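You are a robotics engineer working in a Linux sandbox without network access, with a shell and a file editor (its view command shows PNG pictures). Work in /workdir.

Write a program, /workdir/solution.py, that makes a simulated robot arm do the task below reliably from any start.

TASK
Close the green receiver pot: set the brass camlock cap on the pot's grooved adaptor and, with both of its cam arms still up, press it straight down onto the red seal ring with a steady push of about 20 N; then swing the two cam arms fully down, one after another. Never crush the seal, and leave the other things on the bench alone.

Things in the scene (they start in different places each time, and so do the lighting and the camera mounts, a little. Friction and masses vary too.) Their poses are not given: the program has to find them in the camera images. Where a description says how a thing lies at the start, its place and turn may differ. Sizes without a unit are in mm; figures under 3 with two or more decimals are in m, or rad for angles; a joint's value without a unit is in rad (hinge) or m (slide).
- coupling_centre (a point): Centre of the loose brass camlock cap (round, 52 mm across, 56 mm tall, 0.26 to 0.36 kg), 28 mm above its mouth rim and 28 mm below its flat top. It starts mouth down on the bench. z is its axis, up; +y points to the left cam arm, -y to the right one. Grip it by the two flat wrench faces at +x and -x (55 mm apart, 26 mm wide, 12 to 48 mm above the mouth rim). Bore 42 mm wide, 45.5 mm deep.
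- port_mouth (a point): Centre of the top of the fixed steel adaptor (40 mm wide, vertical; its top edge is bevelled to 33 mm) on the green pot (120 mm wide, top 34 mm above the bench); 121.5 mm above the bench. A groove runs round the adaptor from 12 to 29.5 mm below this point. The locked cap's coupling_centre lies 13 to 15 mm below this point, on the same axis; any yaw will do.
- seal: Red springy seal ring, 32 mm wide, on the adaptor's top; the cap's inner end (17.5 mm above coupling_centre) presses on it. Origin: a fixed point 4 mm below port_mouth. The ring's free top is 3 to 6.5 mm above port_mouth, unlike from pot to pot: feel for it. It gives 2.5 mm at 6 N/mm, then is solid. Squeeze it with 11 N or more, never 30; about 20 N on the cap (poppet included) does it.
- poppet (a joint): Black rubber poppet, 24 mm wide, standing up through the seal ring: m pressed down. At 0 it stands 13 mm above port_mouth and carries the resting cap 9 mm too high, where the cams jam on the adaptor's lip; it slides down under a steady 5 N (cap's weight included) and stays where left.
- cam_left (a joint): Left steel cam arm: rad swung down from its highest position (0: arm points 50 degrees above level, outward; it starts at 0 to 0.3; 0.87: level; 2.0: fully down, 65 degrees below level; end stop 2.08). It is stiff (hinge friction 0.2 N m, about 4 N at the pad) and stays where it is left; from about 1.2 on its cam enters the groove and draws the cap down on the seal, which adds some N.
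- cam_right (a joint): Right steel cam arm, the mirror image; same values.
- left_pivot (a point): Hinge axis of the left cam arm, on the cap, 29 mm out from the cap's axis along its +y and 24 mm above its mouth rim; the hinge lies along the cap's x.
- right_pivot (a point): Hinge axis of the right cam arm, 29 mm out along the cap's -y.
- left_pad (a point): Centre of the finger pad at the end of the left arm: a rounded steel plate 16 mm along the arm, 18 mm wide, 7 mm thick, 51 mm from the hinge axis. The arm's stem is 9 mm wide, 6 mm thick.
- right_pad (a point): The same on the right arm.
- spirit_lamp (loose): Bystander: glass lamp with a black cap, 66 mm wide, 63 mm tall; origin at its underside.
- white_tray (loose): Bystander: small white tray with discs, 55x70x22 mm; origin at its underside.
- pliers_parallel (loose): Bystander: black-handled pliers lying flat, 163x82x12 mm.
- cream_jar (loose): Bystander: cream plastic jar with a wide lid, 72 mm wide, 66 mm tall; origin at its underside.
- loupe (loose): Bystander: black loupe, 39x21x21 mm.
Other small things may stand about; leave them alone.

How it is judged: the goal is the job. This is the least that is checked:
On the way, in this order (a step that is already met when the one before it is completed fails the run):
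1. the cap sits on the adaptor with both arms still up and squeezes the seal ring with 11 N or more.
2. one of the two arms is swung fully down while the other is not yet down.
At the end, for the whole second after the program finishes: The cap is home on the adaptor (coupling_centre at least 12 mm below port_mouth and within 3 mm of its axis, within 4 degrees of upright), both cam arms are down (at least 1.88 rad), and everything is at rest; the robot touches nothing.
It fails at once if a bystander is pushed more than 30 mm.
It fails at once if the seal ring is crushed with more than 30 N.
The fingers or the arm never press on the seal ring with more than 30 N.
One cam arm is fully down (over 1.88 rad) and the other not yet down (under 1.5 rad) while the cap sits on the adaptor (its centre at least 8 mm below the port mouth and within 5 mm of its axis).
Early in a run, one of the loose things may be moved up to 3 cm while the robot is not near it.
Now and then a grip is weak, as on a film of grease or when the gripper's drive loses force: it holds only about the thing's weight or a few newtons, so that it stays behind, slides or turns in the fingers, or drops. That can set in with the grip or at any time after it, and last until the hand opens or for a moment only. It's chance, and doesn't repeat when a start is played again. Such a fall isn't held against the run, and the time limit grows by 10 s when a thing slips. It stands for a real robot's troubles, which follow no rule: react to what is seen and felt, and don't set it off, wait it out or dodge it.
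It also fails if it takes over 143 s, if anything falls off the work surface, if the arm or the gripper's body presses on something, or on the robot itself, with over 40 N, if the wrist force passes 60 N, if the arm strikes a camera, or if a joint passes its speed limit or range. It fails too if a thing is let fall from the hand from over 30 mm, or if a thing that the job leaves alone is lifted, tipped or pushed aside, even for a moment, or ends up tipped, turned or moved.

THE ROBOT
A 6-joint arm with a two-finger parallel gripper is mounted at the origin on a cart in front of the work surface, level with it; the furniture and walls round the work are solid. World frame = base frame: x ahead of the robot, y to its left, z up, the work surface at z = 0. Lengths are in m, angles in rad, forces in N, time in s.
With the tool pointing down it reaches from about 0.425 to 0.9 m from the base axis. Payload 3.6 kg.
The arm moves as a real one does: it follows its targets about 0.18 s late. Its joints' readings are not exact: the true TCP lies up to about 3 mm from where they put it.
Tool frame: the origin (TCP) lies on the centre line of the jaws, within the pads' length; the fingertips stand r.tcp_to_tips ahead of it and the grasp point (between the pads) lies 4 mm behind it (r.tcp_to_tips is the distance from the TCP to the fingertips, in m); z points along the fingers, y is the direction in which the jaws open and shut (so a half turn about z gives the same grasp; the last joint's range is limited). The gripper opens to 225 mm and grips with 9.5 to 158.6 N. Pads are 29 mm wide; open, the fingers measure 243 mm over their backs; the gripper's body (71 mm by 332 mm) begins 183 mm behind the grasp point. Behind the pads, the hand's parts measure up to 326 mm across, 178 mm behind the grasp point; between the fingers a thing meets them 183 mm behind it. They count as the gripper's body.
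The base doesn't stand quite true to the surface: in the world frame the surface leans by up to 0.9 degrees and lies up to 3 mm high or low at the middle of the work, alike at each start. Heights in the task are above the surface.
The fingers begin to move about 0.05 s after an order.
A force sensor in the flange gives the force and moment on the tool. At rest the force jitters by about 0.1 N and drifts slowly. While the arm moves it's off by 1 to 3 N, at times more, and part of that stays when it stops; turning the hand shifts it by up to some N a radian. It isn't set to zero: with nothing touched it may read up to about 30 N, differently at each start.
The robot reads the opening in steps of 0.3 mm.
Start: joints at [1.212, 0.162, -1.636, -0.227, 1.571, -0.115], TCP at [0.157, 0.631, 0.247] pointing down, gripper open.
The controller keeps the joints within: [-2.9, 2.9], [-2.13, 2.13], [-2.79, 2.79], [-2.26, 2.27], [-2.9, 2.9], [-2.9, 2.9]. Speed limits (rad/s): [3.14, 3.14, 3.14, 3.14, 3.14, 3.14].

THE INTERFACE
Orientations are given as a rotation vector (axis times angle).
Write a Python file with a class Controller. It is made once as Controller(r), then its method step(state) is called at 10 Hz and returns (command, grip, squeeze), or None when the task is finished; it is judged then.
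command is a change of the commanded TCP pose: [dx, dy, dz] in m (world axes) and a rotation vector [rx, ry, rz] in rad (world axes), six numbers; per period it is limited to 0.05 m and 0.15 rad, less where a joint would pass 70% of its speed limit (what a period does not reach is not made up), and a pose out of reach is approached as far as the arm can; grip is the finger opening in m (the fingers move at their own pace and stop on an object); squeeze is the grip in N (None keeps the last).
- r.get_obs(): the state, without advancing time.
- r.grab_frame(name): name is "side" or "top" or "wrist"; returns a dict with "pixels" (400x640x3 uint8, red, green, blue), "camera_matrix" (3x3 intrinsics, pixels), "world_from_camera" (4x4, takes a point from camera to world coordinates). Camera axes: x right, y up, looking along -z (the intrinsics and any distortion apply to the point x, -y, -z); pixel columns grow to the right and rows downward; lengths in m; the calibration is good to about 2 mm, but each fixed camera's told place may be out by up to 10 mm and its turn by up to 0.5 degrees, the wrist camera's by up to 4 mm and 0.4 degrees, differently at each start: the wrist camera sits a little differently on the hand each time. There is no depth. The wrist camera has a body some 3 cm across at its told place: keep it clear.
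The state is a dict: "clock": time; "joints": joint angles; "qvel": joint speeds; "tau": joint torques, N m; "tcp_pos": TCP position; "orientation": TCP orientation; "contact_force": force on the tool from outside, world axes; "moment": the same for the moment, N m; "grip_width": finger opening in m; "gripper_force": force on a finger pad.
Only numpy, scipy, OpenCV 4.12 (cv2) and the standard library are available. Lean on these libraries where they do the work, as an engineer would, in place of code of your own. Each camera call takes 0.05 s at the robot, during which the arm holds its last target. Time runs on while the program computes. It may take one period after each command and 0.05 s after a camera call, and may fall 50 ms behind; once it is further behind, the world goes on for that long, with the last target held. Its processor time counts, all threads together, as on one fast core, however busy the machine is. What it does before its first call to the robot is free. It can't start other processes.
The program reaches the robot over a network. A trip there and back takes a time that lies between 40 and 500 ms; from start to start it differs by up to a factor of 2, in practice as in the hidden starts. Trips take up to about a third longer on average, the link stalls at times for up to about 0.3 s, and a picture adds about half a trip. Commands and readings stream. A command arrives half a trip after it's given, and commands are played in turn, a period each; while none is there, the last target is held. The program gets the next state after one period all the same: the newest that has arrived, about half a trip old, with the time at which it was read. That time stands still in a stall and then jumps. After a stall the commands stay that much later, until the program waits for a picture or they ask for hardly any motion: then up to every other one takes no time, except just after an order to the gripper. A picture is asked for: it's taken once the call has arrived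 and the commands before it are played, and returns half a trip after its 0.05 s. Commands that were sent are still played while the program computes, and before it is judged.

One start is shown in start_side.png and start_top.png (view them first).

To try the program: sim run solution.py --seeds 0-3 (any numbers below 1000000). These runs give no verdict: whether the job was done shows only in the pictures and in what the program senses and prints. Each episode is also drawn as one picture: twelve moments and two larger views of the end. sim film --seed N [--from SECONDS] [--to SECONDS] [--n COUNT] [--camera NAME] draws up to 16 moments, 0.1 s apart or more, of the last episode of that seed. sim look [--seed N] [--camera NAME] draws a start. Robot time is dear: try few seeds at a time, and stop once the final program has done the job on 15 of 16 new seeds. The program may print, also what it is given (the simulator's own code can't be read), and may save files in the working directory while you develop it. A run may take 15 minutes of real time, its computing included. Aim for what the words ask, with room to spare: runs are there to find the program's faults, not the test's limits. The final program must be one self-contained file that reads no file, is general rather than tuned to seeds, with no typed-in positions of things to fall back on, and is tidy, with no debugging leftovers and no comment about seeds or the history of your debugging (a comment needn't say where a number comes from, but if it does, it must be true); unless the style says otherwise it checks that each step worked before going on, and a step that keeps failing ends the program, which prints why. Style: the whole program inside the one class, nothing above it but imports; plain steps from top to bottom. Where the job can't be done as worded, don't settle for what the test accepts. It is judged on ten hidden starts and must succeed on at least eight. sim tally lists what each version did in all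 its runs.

View /workdir/start_side.png

View /workdir/start_top.png

```bash
cd /workdir; ls -la; sim --help; sim run --help; sim look --help; sim film --help; nproc; python3 -c "import cv2,scipy,numpy;print(cv2.__version__,scipy.__version__,numpy.__version__)"; python3 -c "import matplotlib"
```

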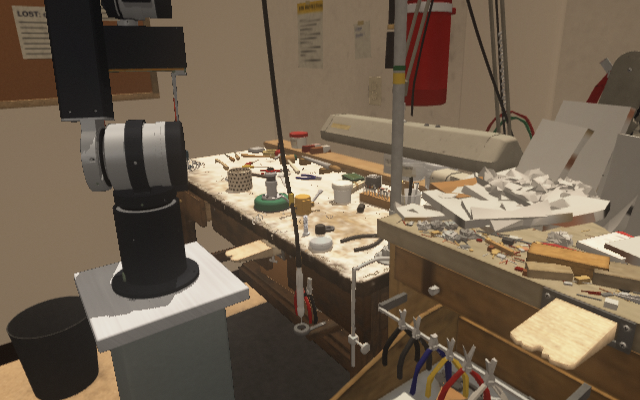

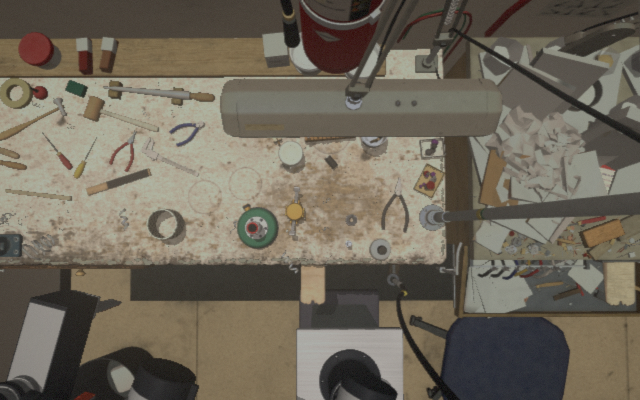

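```text
total 748
drwxr-xr-x  3 agent agent   4096 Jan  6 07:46 .
drwxr-xr-x 23 root  root    4096 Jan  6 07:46 ..
drwxr-xr-x  2 agent agent   4096 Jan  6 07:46 pics
-rw-r--r--  1 agent agent 351201 Jan  1  1970 start_side.png
-rw-r--r--  1 agent agent 400261 Jan  1  1970 start_top.png
usage: sim [-h] {run,look,film,tally} ...

positional arguments:
  {run,look,film,tally}

options:
  -h, --help            show this help message and exit
usage: sim run [-h] [--seeds SEEDS] [--film] program

positional arguments:
  program

options:
  -h, --help     show this help message and exit
  --seeds SEEDS
  --film
usage: sim look [-h] [--seed SEED] [--camera CAMERA]

options:
  -h, --help       show this help message and exit
  --seed SEED
  --camera CAMERA
usage: sim film [-h] [--seed SEED] [--from START] [--to STOP] [--n N]
                [--camera CAMERA]

options:
  -h, --help       show this help message and exit
  --seed SEED
  --from START
  --to STOP
  --n N
  --camera CAMERA
4
4.12.0 1.16.1 2.3.5
Traceback (most recent call last):
  File "<string>", line 1, in <module>
    import matplotlib
ModuleNotFoundError: No module named 'matplotlib'
```

```bash
cd /workdir; for s in 0 1 2 3 4 5; do sim look --seed $s --camera top; done; sim look --seed 0 --camera wrist; sim look --seed 0; ls -la pics; sim tally
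```

```text
picture: /workdir/pics/look_1.png
picture: /workdir/pics/look_2.png
picture: /workdir/pics/look_3.png
picture: /workdir/pics/look_4.png
picture: /workdir/pics/look_5.png
picture: /workdir/pics/look_6.png
picture: /workdir/pics/look_7.png
picture: /workdir/pics/look_8.png
total 3156
drwxr-xr-x 2 agent agent   4096 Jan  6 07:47 .
drwxr-xr-x 3 agent agent   4096 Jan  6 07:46 ..
-rw-r--r-- 1 agent agent 405525 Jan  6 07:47 look_1.png
-rw-r--r-- 1 agent agent 408429 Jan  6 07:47 look_2.png
-rw-r--r-- 1 agent agent 412134 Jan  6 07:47 look_3.png
-rw-r--r-- 1 agent agent 410098 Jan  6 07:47 look_4.png
-rw-r--r-- 1 agent agent 406939 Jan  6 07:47 look_5.png
-rw-r--r-- 1 agent agent 410089 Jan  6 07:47 look_6.png
-rw-r--r-- 1 agent agent 393332 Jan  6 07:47 look_7.png
-rw-r--r-- 1 agent agent 353466 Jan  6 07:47 look_8.png
no runs yet
```

```bash
cd /workdir; python3 -c "
import cv2,numpy as np
I=[cv2.imread(f'pics/look_{i}.png') for i in range(1,7)]
I=[cv2.resize(a[90:290,170:470],None,fx=2,fy=2,interpolation=cv2.INTER_CUBIC) for a in I]
cv2.imwrite('m.png',np.vstack([np.hstack(I[:3]),np.hstack(I[3:])]))"
```

View /workdir/m.png

View /workdir/pics/look_7.png

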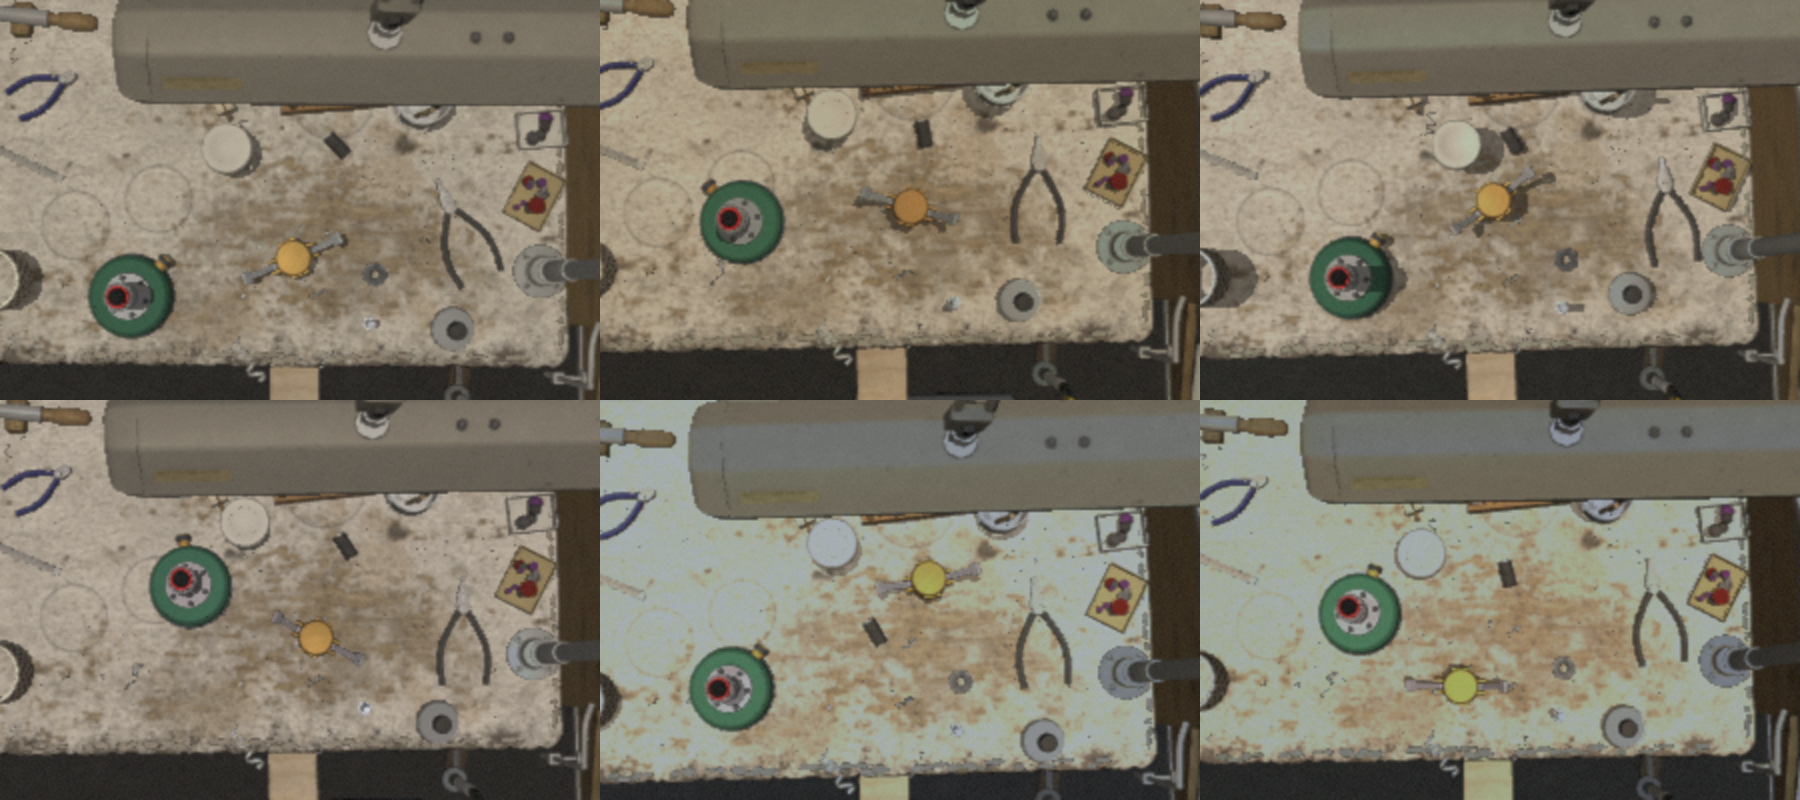

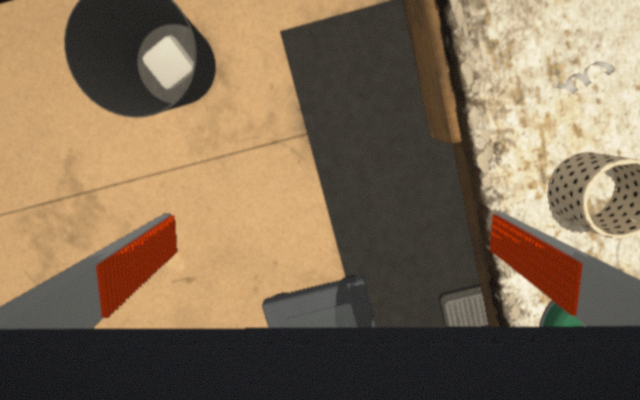

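```bash
cd /workdir; mkdir -p d; cat > p0.py <<'E'
import numpy as np, cv2, pickle
class Controller:
    def __init__(s,r):
        s.r=r; s.n=0
        np.set_printoptions(precision=4,suppress=True)
        print([a for a in dir(r) if not a.startswith('_')], r.tcp_to_tips)
        print(r.get_obs())
        for c in ('top','side','wrist'):
            f=r.grab_frame(c); print(c,{k:v for k,v in f.items() if k!='pixels'}, r.get_obs()['clock'])
            pickle.dump(f,open(f'd/p0_{c}.pk','wb'))
    def step(s,st):
        s.n+=1
        print(st['clock'],st['contact_force'])
        if s.n>4: return None
        return [0]*6,0.225,None
E
sim run p0.py --seeds 0
for s in $(seq 6 21); do sim look --seed $s --camera top; done >/dev/null; ls pics
python3 -c "
import cv2,numpy as np
I=[cv2.imread(f'pics/look_{i}.png') for i in range(9,25)]
I=[cv2.resize(a[90:290,170:470],None,fx=1.5,fy=1.5,interpolation=cv2.INTER_CUBIC) for a in I]
cv2.imwrite('m.png',np.vstack([np.hstack(I[i:i+4]) for i in (0,4,8,12)]))"
```

View /workdir/m.png

```text
seed 0: ran (3.74 s)
  peaks (forces smoothed over 0.04 s; joint_speed as a share of its limit): {'wrist_N': 0.32, 'joint_speed': 0.0}
  printed:
    ['Unreachable', 'get_obs', 'grab_frame', 'tcp_to_tips'] 0.008
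    {'clock': 0.0, 'joints': array([ 1.2117,  0.1618, -1.6363, -0.2264,  1.5708, -0.1154]), 'qvel': array([ 0.0008, -0.0005, -0.0013, -0.0005, -0.0015, -0.0001]), 'tau': array([  0.0631, -51.7203,  40.6352, -11.0041,  -0.0053,   0.0025]), 'tcp_pos': array([0.1568, 0.6305, 0.246 ]), 'orientation': array([ 2.4747,  1.9346, -0.0012]), 'contact_force': array([  6.8455,  13.2329, -22.17  ]), 'moment': array([ 0.3407, -0.4187, -0.1432]), 'gripper_force': 0.0, 'grip_width': 0.224924}
    top {'camera_matrix': array([[484.9369,   0.    , 315.6612],
           [  0.    , 484.9369, 201.4607],
           [  0.    ,   0.    ,   1.    ]]), 'world_from_camera': array([[-0.0001,  0.9979, -0.0642,  0.4644],
           [-0.9999, -0.001 , -0.0138,  0.0967],
           [-0.0138,  0.0642,  0.9978,  1.4465],
           [ 0.    ,  0.    ,  0.    ,  1.    ]])} 0.4167
    side {'camera_matrix': array([[425.7781,   0.    , 322.554 ],
           [  0.    , 425.7781, 191.0804],
           [  0.    ,   0.    ,   1.    ]]), 'world_from_camera': array([[ 0.8005,  0.1767, -0.5727, -0.22  ],
           [-0.5985,  0.185 , -0.7795, -0.9372],
           [-0.0318,  0.9667,  0.2539,  0.4313],
           [ 0.    ,  0.    ,  0.    ,  1.    ]])} 1.05
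    wrist {'camera_matrix': array([[421.8719,   0.    , 322.4751],
           [  0.    , 421.8719, 198.7918],
           [  0.    ,   0.    ,   1.    ]]), 'world_from_camera': array([[ 0.9706,  0.2358,  0.0477,  0.1701],
           [-0.2406,  0.9515,  0.1917,  0.7092],
           [-0.0001, -0.1975,  0.9803,  0.5311],
           [ 0.    ,  0.    ,  0.    ,  1.    ]])} 1.6167
    1.6167 [  6.8248  13.0226 -21.9184]
    1.6917 [  6.9205  13.1934 -22.0727]
    1.7917 [  6.885   13.3519 -21.9912]
    1.9583 [  6.8915  13.0891 -21.923 ]
    2.0583 [  6.9353  13.2984 -21.9047]
seed 0 drawn, picture: /workdir/pics/film_1_0.png
1 run
film_1_0.png
look_1.png
look_10.png
look_11.png
look_12.png
look_13.png
look_14.png
look_15.png
look_16.png
look_17.png
look_18.png
look_19.png
look_2.png
look_20.png
look_21.png
look_22.png
look_23.png
look_24.png
look_3.png
look_4.png
look_5.png
look_6.png
look_7.png
look_8.png
look_9.png
```

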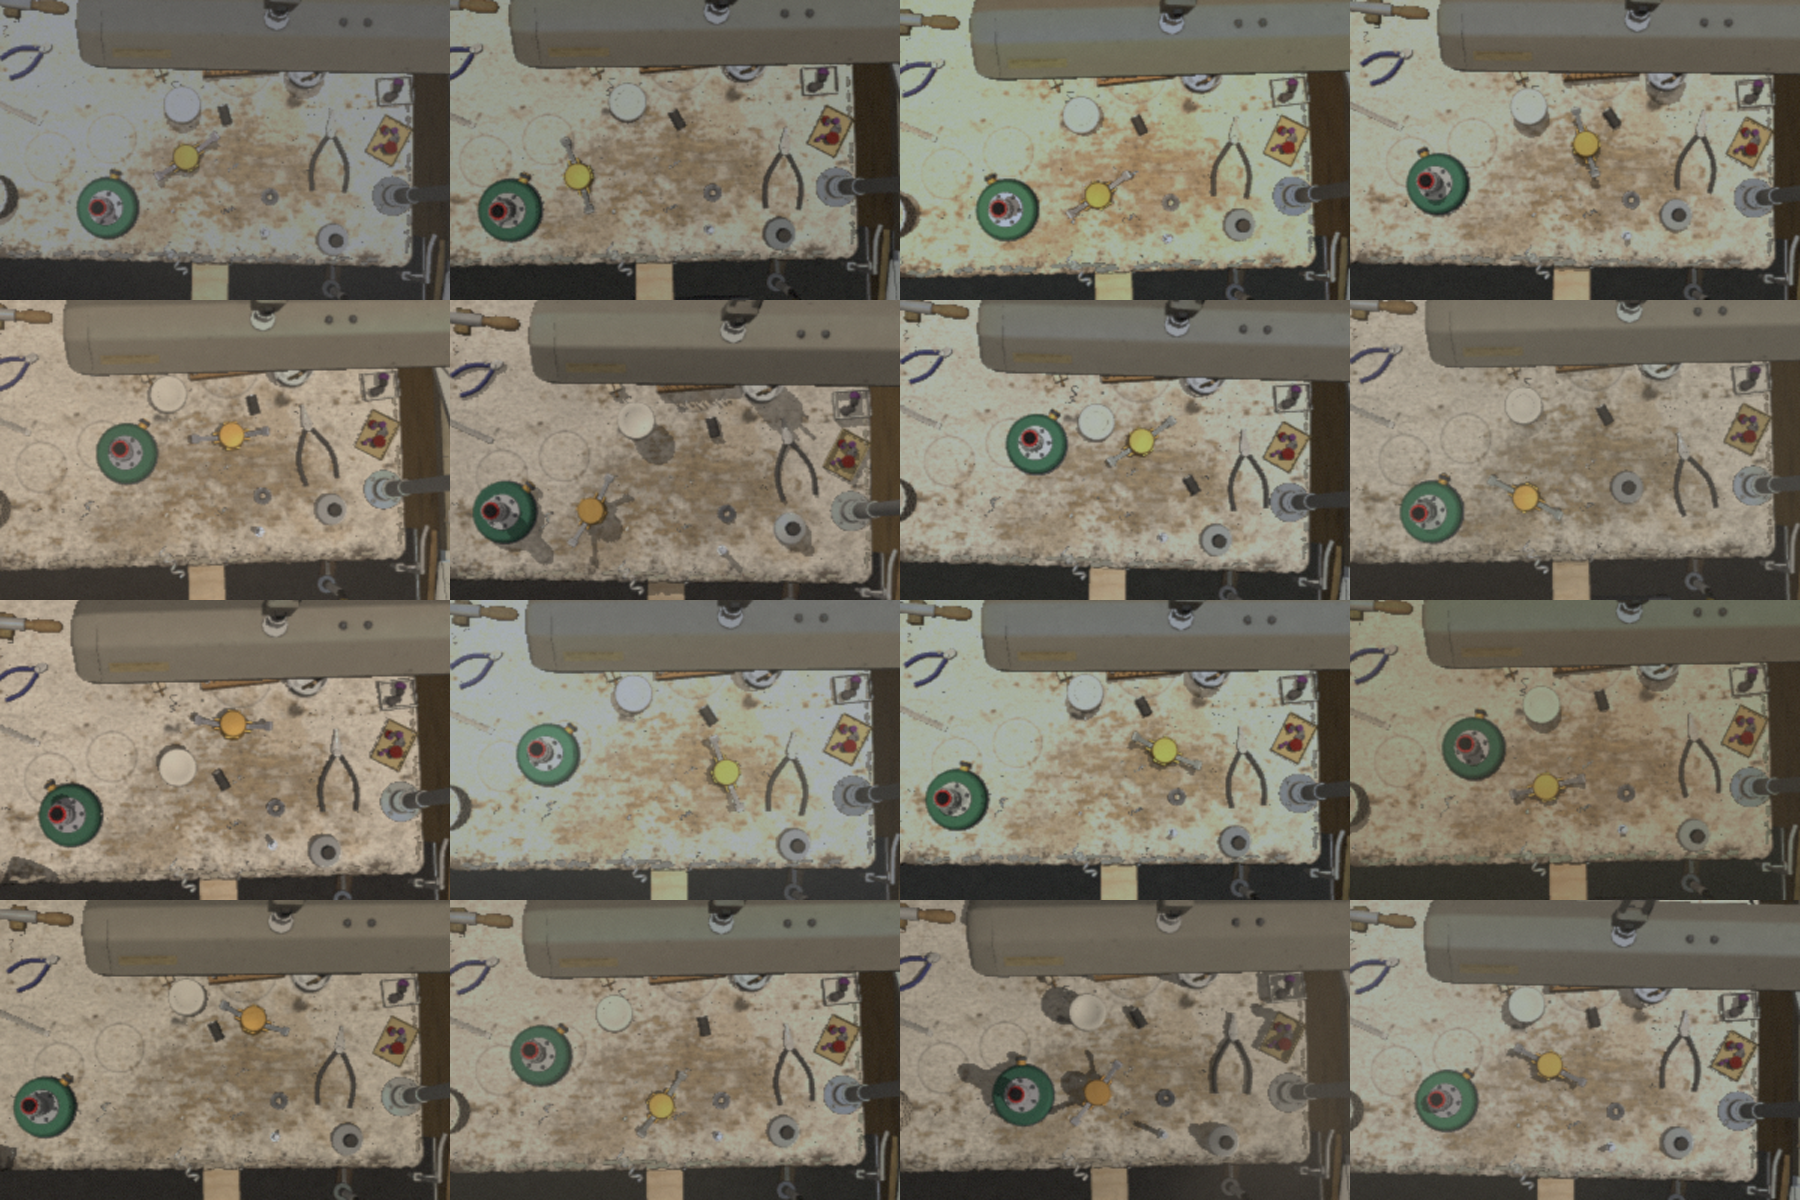

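```bash
cd /workdir; cat > g.py <<'E'
import numpy as np,cv2,pickle
np.set_printoptions(precision=4,suppress=True,linewidth=150)
def ray(f,u,v):
    K=f['camera_matrix'];T=f['world_from_camera']
    d=np.array([(u-K[0,2])/K[0,0],-(v-K[1,2])/K[1,1],-1]);return T[:3,3],T[:3,:3]@d
def onz(f,u,v,z):
    o,d=ray(f,u,v);return o+d*(z-o[2])/d[2]
def proj(f,P):
    K=f['camera_matrix'];T=f['world_from_camera']
    q=(np.atleast_2d(P)-T[:3,3])@T[:3,:3]
    return np.c_[K[0,2]+K[0,0]*q[:,0]/-q[:,2],K[1,2]-K[1,1]*q[:,1]/-q[:,2]]
def tri(rs):
    A=0;b=0
    for o,d in rs:
        d=d/np.linalg.norm(d);M=np.eye(3)-np.outer(d,d);A=A+M;b=b+M@o
    return np.linalg.solve(A,b)
E
python3 -c "
from g import *
for c in ('top','side'):
    f=pickle.load(open(f'd/p0_{c}.pk','rb'))
    cv2.imwrite(c+'.png',cv2.resize(f['pixels'][...,::-1],None,fx=2.5,fy=2.5,interpolation=cv2.INTER_CUBIC))
"
```

View /workdir/top.png

View /workdir/side.png

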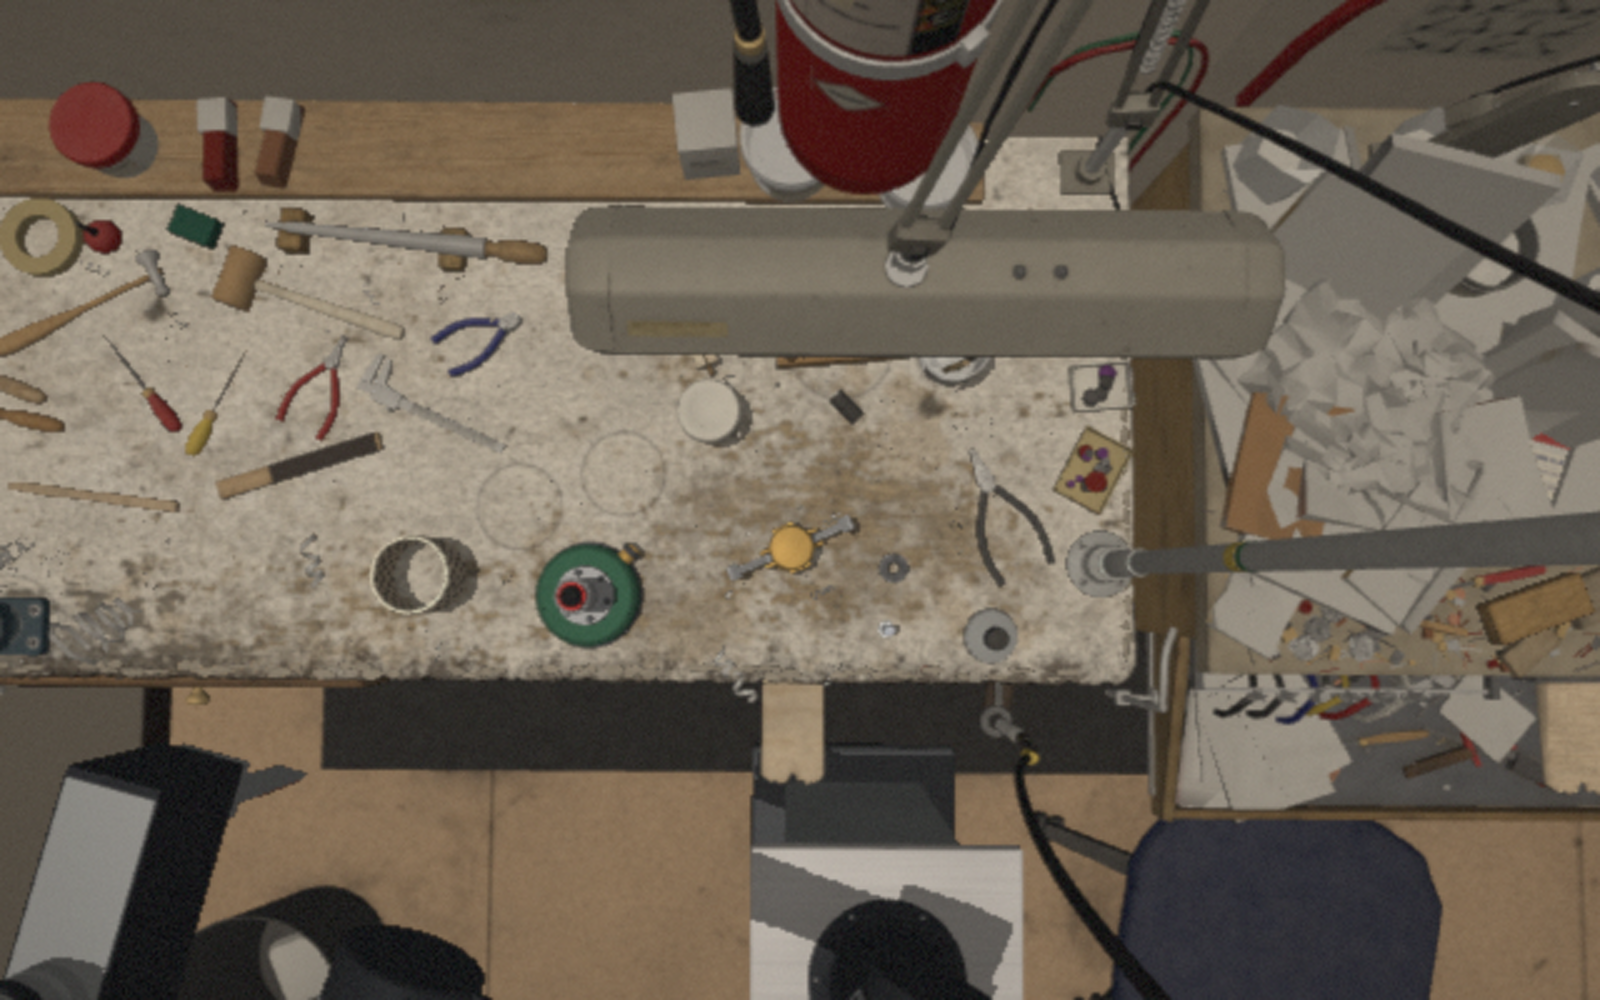

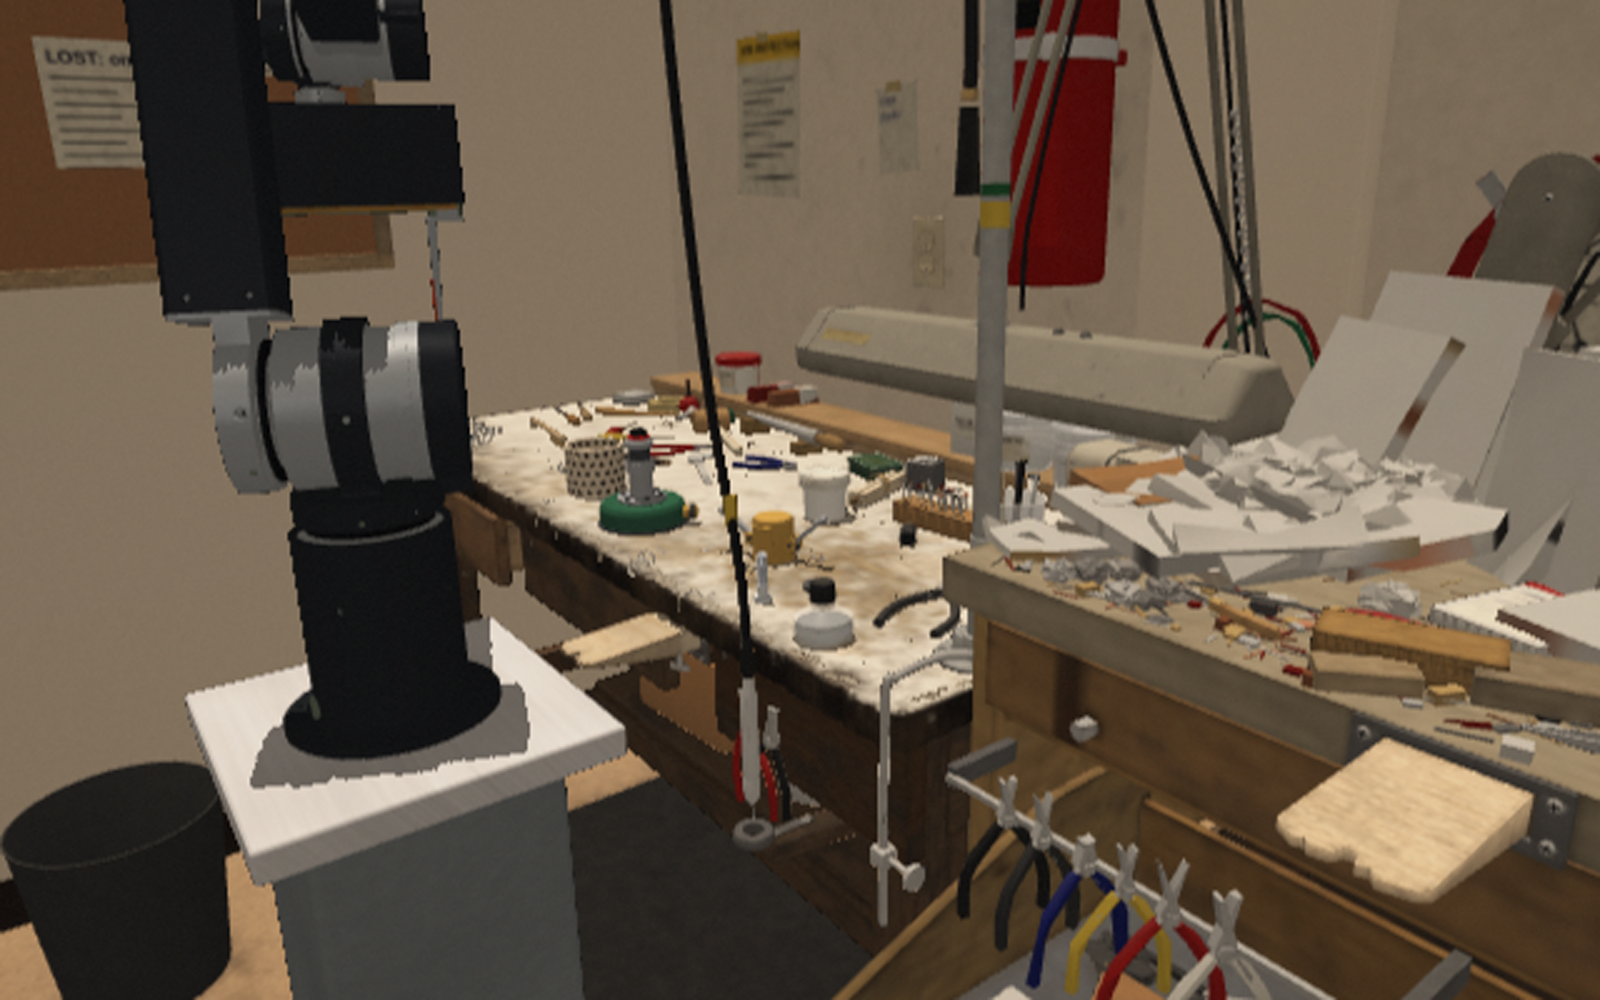

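```bash
cd /workdir; python3 -c "
from g import *
t=pickle.load(open('d/p0_top.pk','rb'));s=pickle.load(open('d/p0_side.pk','rb'))
def T(n,a,b):
    P=tri([ray(t,a[0]/2.5,a[1]/2.5),ray(s,b[0]/2.5,b[1]/2.5)]);print(n,P,proj(t,P)*2.5,proj(s,P)*2.5)
T('lamp front-left',(580,350),(798,362))
T('lamp front-right',(1245,356),(1215,440))
T('button',(1020,271),(1058,331))
T('label',(678,328),(846,337))
T('pole band',(1236,556),(994,205))
T('cable yellow',(1030,758),(730,505))
T('poppet',(571,596),(638,430))
T('cap',(792,548),(773,515))
T('ext',(860,150),(1060,280))
print(onz(t,1100/2.5,563/2.5,0),onz(t,412/2.5,574/2.5,.07))
# positions in all looks
import glob
for i in list(range(1,7))+list(range(9,25)):
    a=cv2.imread(f'pics/look_{i}.png');h=cv2.cvtColor(cv2.GaussianBlur(a,(3,3),0),cv2.COLOR_BGR2HSV)
    o=[]
    for m,z in(((h[...,0]>55)&(h[...,0]<95)&(h[...,1]>70),.03),((h[...,0]>12)&(h[...,0]<42)&(h[...,1]>110)&(h[...,2]>100),.056)):
        m=m.astype('u1');m[:140]=0;m[270:]=0;m[:,:170]=0;m[:,400:]=0
        n,l,st,c=cv2.connectedComponentsWithStats(m);k=1+st[1:,4].argmax();o+=[onz(t,*c[k],z)[:2],st[k,4],h[l==k].mean(0).round()]
    print(i,*o)
from scipy.spatial.transform import Rotation as R
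w=pickle.load(open('d/p0_wrist.pk','rb'))['world_from_camera'];Rt=R.from_rotvec([ 2.4747,  1.9346, -0.0012]).as_matrix();print(Rt,Rt.T@w[:3,:3],Rt.T@(w[:3,3]-[0.1568, 0.6305, 0.246 ]))
"
```

View /workdir/pics/film_1_0.png

```text
lamp front-left [0.7054 0.3328 0.1967] [[579.6846 350.4418]] [[798.3808 361.969 ]]
lamp front-right [ 0.6988 -0.3604  0.1908] [[1245.0751  355.9455]] [[1214.9059  440.0312]]
button [ 0.7655 -0.1104  0.2721] [[1017.0392  273.8042]] [[1061.2543  330.0078]]
label [0.7166 0.2273 0.2416] [[676.02   330.6139]] [[848.3339 336.6948]]
pole band [ 0.4862 -0.2656  0.4201] [[1236.3753  555.6749]] [[993.5429 205.1388]]
cable yellow [ 0.2801 -0.1372  0.1608] [[1029.8469  758.2514]] [[730.3346 504.9902]]
poppet [0.4467 0.3531 0.1302] [[569.8188 598.0655]] [[639.878 430.072]]
cap [0.5014 0.114  0.0501] [[790.9769 549.5152]] [[774.6831 514.8991]]
ext [0.8928 0.0285 0.3095] [[876.8006 133.473 ]] [[1043.5944  284.6615]]
[ 0.4865 -0.2525  0.    ] [0.4732 0.5452 0.07  ]
1 [0.4497 0.3493] 694 [71. 90. 86.] [0.504  0.1149] 276 [ 19. 137. 167.]
2 [0.5573 0.3343] 688 [67. 88. 90.] [0.5791 0.0885] 283 [ 17. 144. 144.]
3 [0.476  0.3212] 656 [70. 90. 82.] [0.5862 0.1144] 270 [ 19. 139. 164.]
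4 [0.6091 0.2642] 655 [72. 89. 95.] [0.5342 0.0815] 256 [ 18. 138. 158.]
5 [0.4604 0.3492] 709 [ 70.  89. 107.] [0.6178 0.0631] 253 [ 26. 126. 152.]
6 [0.569 0.309] 675 [ 69.  91. 111.] [0.4654 0.1611] 247 [ 30. 122. 156.]
9 [0.4753 0.3351] 518 [ 72.  78. 100.] [0.5736 0.18  ] 184 [ 25. 114. 141.]
10 [0.4729 0.4223] 704 [72. 90. 81.] [0.5377 0.2902] 248 [ 27. 123. 141.]
11 [0.4735 0.332 ] 680 [ 68.  88. 105.] [0.5013 0.1566] 266 [ 25. 129. 152.]
12 [0.5231 0.3698] 674 [73. 91. 94.] [0.6002 0.0832] 239 [ 23. 132. 153.]
Traceback (most recent call last):
  File "<string>", line 23, in <module>
    n,l,st,c=cv2.connectedComponentsWithStats(m);k=1+st[1:,4].argmax();o+=[onz(t,*c[k],z)[:2],st[k,4],h[l==k].mean(0).round()]
                                                     ~~~~~~~~~~~~~~~^^
ValueError: attempt to get argmax of an empty sequence
```

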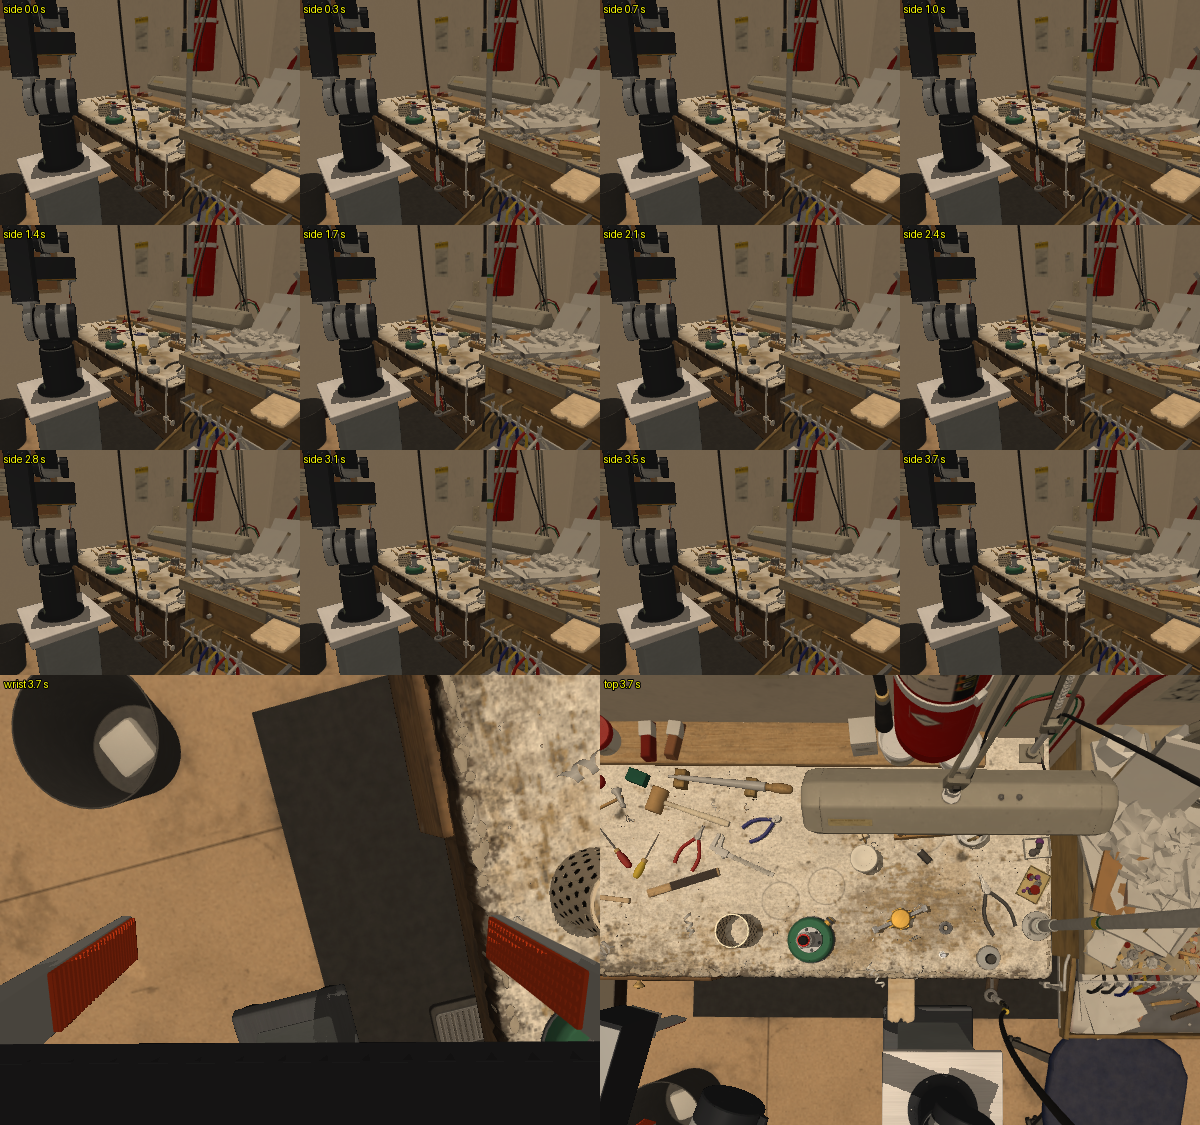

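```bash
cd /workdir; cat > p1.py <<'E'
import numpy as np, cv2, pickle
from scipy.spatial.transform import Rotation as R
class Controller:
    def __init__(s,r):
        s.r=r; s.g=s.run(); s.grip=.225; s.sq=None; s.fr=[]; s.log=[]
        np.set_printoptions(precision=4,suppress=True,linewidth=160)
    def step(s,st):
        s.st=st
        c=next(s.g,None)
        s.log.append((st,getattr(s,'p',None)))
        if c is None:
            pickle.dump((s.fr,s.log),open('d/p1.pk','wb')); return None
        return list(c),s.grip,s.sq
    def hand(s,yaw,lean=0): return R.from_euler('z',yaw)*R.from_euler('x',np.pi)*R.from_euler('y',lean)
    def move(s,p,Q=None,v=.2,w=.9):
        Q=s.Q if Q is None else Q
        d=np.array(p)-s.p; rv=(Q*s.Q.inv()).as_rotvec()
        n=int(np.ceil(15*max(np.linalg.norm(d)/v,np.linalg.norm(rv)/w,.1)))
        t=np.linspace(0,1,n+1);u=np.diff(3*t*t-2*t**3)
        for k in u:
            s.p=s.p+d*k
            yield np.r_[d*k,rv*k]
        s.Q=Q
    def wait(s,n):
        for i in range(n): yield np.zeros(6)
    def shot(s,name,cams=('wrist',)):
        yield from s.wait(8)
        for c in cams:
            f=s.r.grab_frame(c);f['st']=s.r.get_obs();f['name']=name+c;s.fr.append(f)
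        st=f['st'];print(name,st['clock'],s.p,st['tcp_pos']-s.p,(R.from_rotvec(st['orientation'])*s.Q.inv()).as_rotvec(),st['joints'],st['contact_force'],st['grip_width'],st['gripper_force'])
    def run(s):
        s.p=s.st['tcp_pos'].copy(); s.Q=R.from_rotvec(s.st['orientation'])
        yield from s.shot('start')
        yield from s.move([.447,.353,.25],s.hand(0))
        yield from s.shot('pothi')
        s.grip=.1
        yield from s.move([.447,.353,.16])
        yield from s.shot('pot')
        yield from s.move([.447,.353,.16],s.hand(1.57))
        yield from s.shot('pot90')
        yield from s.move([.503,.114,.16],s.hand(-1.15))
        yield from s.shot('caphi')
        yield from s.move([.503,.114,.09])
        yield from s.shot('cap')
        yield from s.move([.45,.114,.09],s.hand(0.42,0))
        s.grip=.2
        yield from s.shot('cap2')
        yield from s.move([.503,.114,.10],s.hand(0.42,-.6))
        yield from s.shot('capl',('wrist','side'))
        s.grip=0
        yield from s.move([.503,.114,.16],s.hand(1.0))
        yield from s.shot('closed',('wrist','side','top'))
E
sim run p1.py --seeds 0; python3 -c "
from g import *
fr,log=pickle.load(open('d/p1.pk','rb'))
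I=[f['pixels'][...,::-1] for f in fr]
cv2.imwrite('m.png',np.vstack([np.hstack(I[i:i+3]) for i in (0,3,6,9)]))"
```

View /workdir/m.png

```text
seed 0: ran (33.18 s)
  peaks (forces smoothed over 0.04 s; joint_speed as a share of its limit): {'wrist_N': 3.43, 'joint_speed': 0.41}
  printed:
    start 1.2 [0.1568 0.6305 0.246 ] [-0.  0.  0.] [ 0.  0. -0.] [ 1.2117  0.1618 -1.6363 -0.2265  1.5708 -0.1153] [  6.9338  13.2776 -22.0406] 0.224924 0.0
    pothi 5.7417 [0.447 0.353 0.25 ] [0.0001 0.0002 0.0005] [-0.0002 -0.001  -0.0001] [ 0.5375 -0.0271 -1.8294 -0.2323  1.5701  0.5376] [ 13.0125   6.1559 -21.9317] 0.224924 0.0
    pot 8.025 [0.447 0.353 0.16 ] [0.0001 0.0002 0.0005] [-0.0002 -0.001  -0.0001] [ 0.5375  0.0541 -2.0279 -0.512   1.5701  0.5375] [ 13.6889   5.9257 -21.725 ] 0.099997 0.0
    pot90 12.1333 [0.447 0.353 0.16 ] [0.0001 0.0002 0.0004] [ 0.001  -0.0003 -0.0001] [ 0.5365  0.0541 -2.0283 -0.5124  1.5715 -1.0334] [  4.8481  13.407  -22.0184] 0.099997 0.0
    caphi 18.0833 [0.503 0.114 0.16 ] [-0.0002  0.0003  0.0002] [-0.0009  0.0003  0.0001] [ 0.0787 -0.073  -2.1535 -0.5094  1.5699  1.2286] [  8.8894  -1.3131 -22.3228] 0.099997 0.0
    cap 20.1667 [0.503 0.114 0.09 ] [ 0.0001 -0.      0.0005] [-0.001  -0.0003 -0.0007] [ 0.078   0.0488 -2.2869 -0.765   1.5698  1.2287] [  8.976   -1.2986 -21.3454] 0.099997 0.0
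    cap2 24.5 [0.45  0.114 0.09 ] [ 0.0002 -0.0001  0.0005] [-0.0008 -0.0012  0.    ] [ 0.0868 -0.0747 -2.4083 -0.7639  1.5698 -0.3333] [ 12.4676   8.6165 -22.2684] 0.199994 0.0
    capl 27.6583 [0.503 0.114 0.1  ] [0.0001 0.0003 0.0005] [ 0.0003 -0.0009  0.    ] [ 0.1779  0.4775 -1.4307  0.248   1.4351 -0.2012] [ 10.4053   8.4546 -26.3294] 0.199994 0.0
    closed 31.6833 [0.503 0.114 0.16 ] [0.0001 0.0002 0.0005] [ 0.0007 -0.0007 -0.    ] [ 0.0773 -0.0735 -2.1537 -0.5101  1.5715 -0.9227] [  9.2869  12.6578 -22.027 ] 0.000554 0.0
seed 0 drawn, picture: /workdir/pics/film_2_0.png
1 run
```

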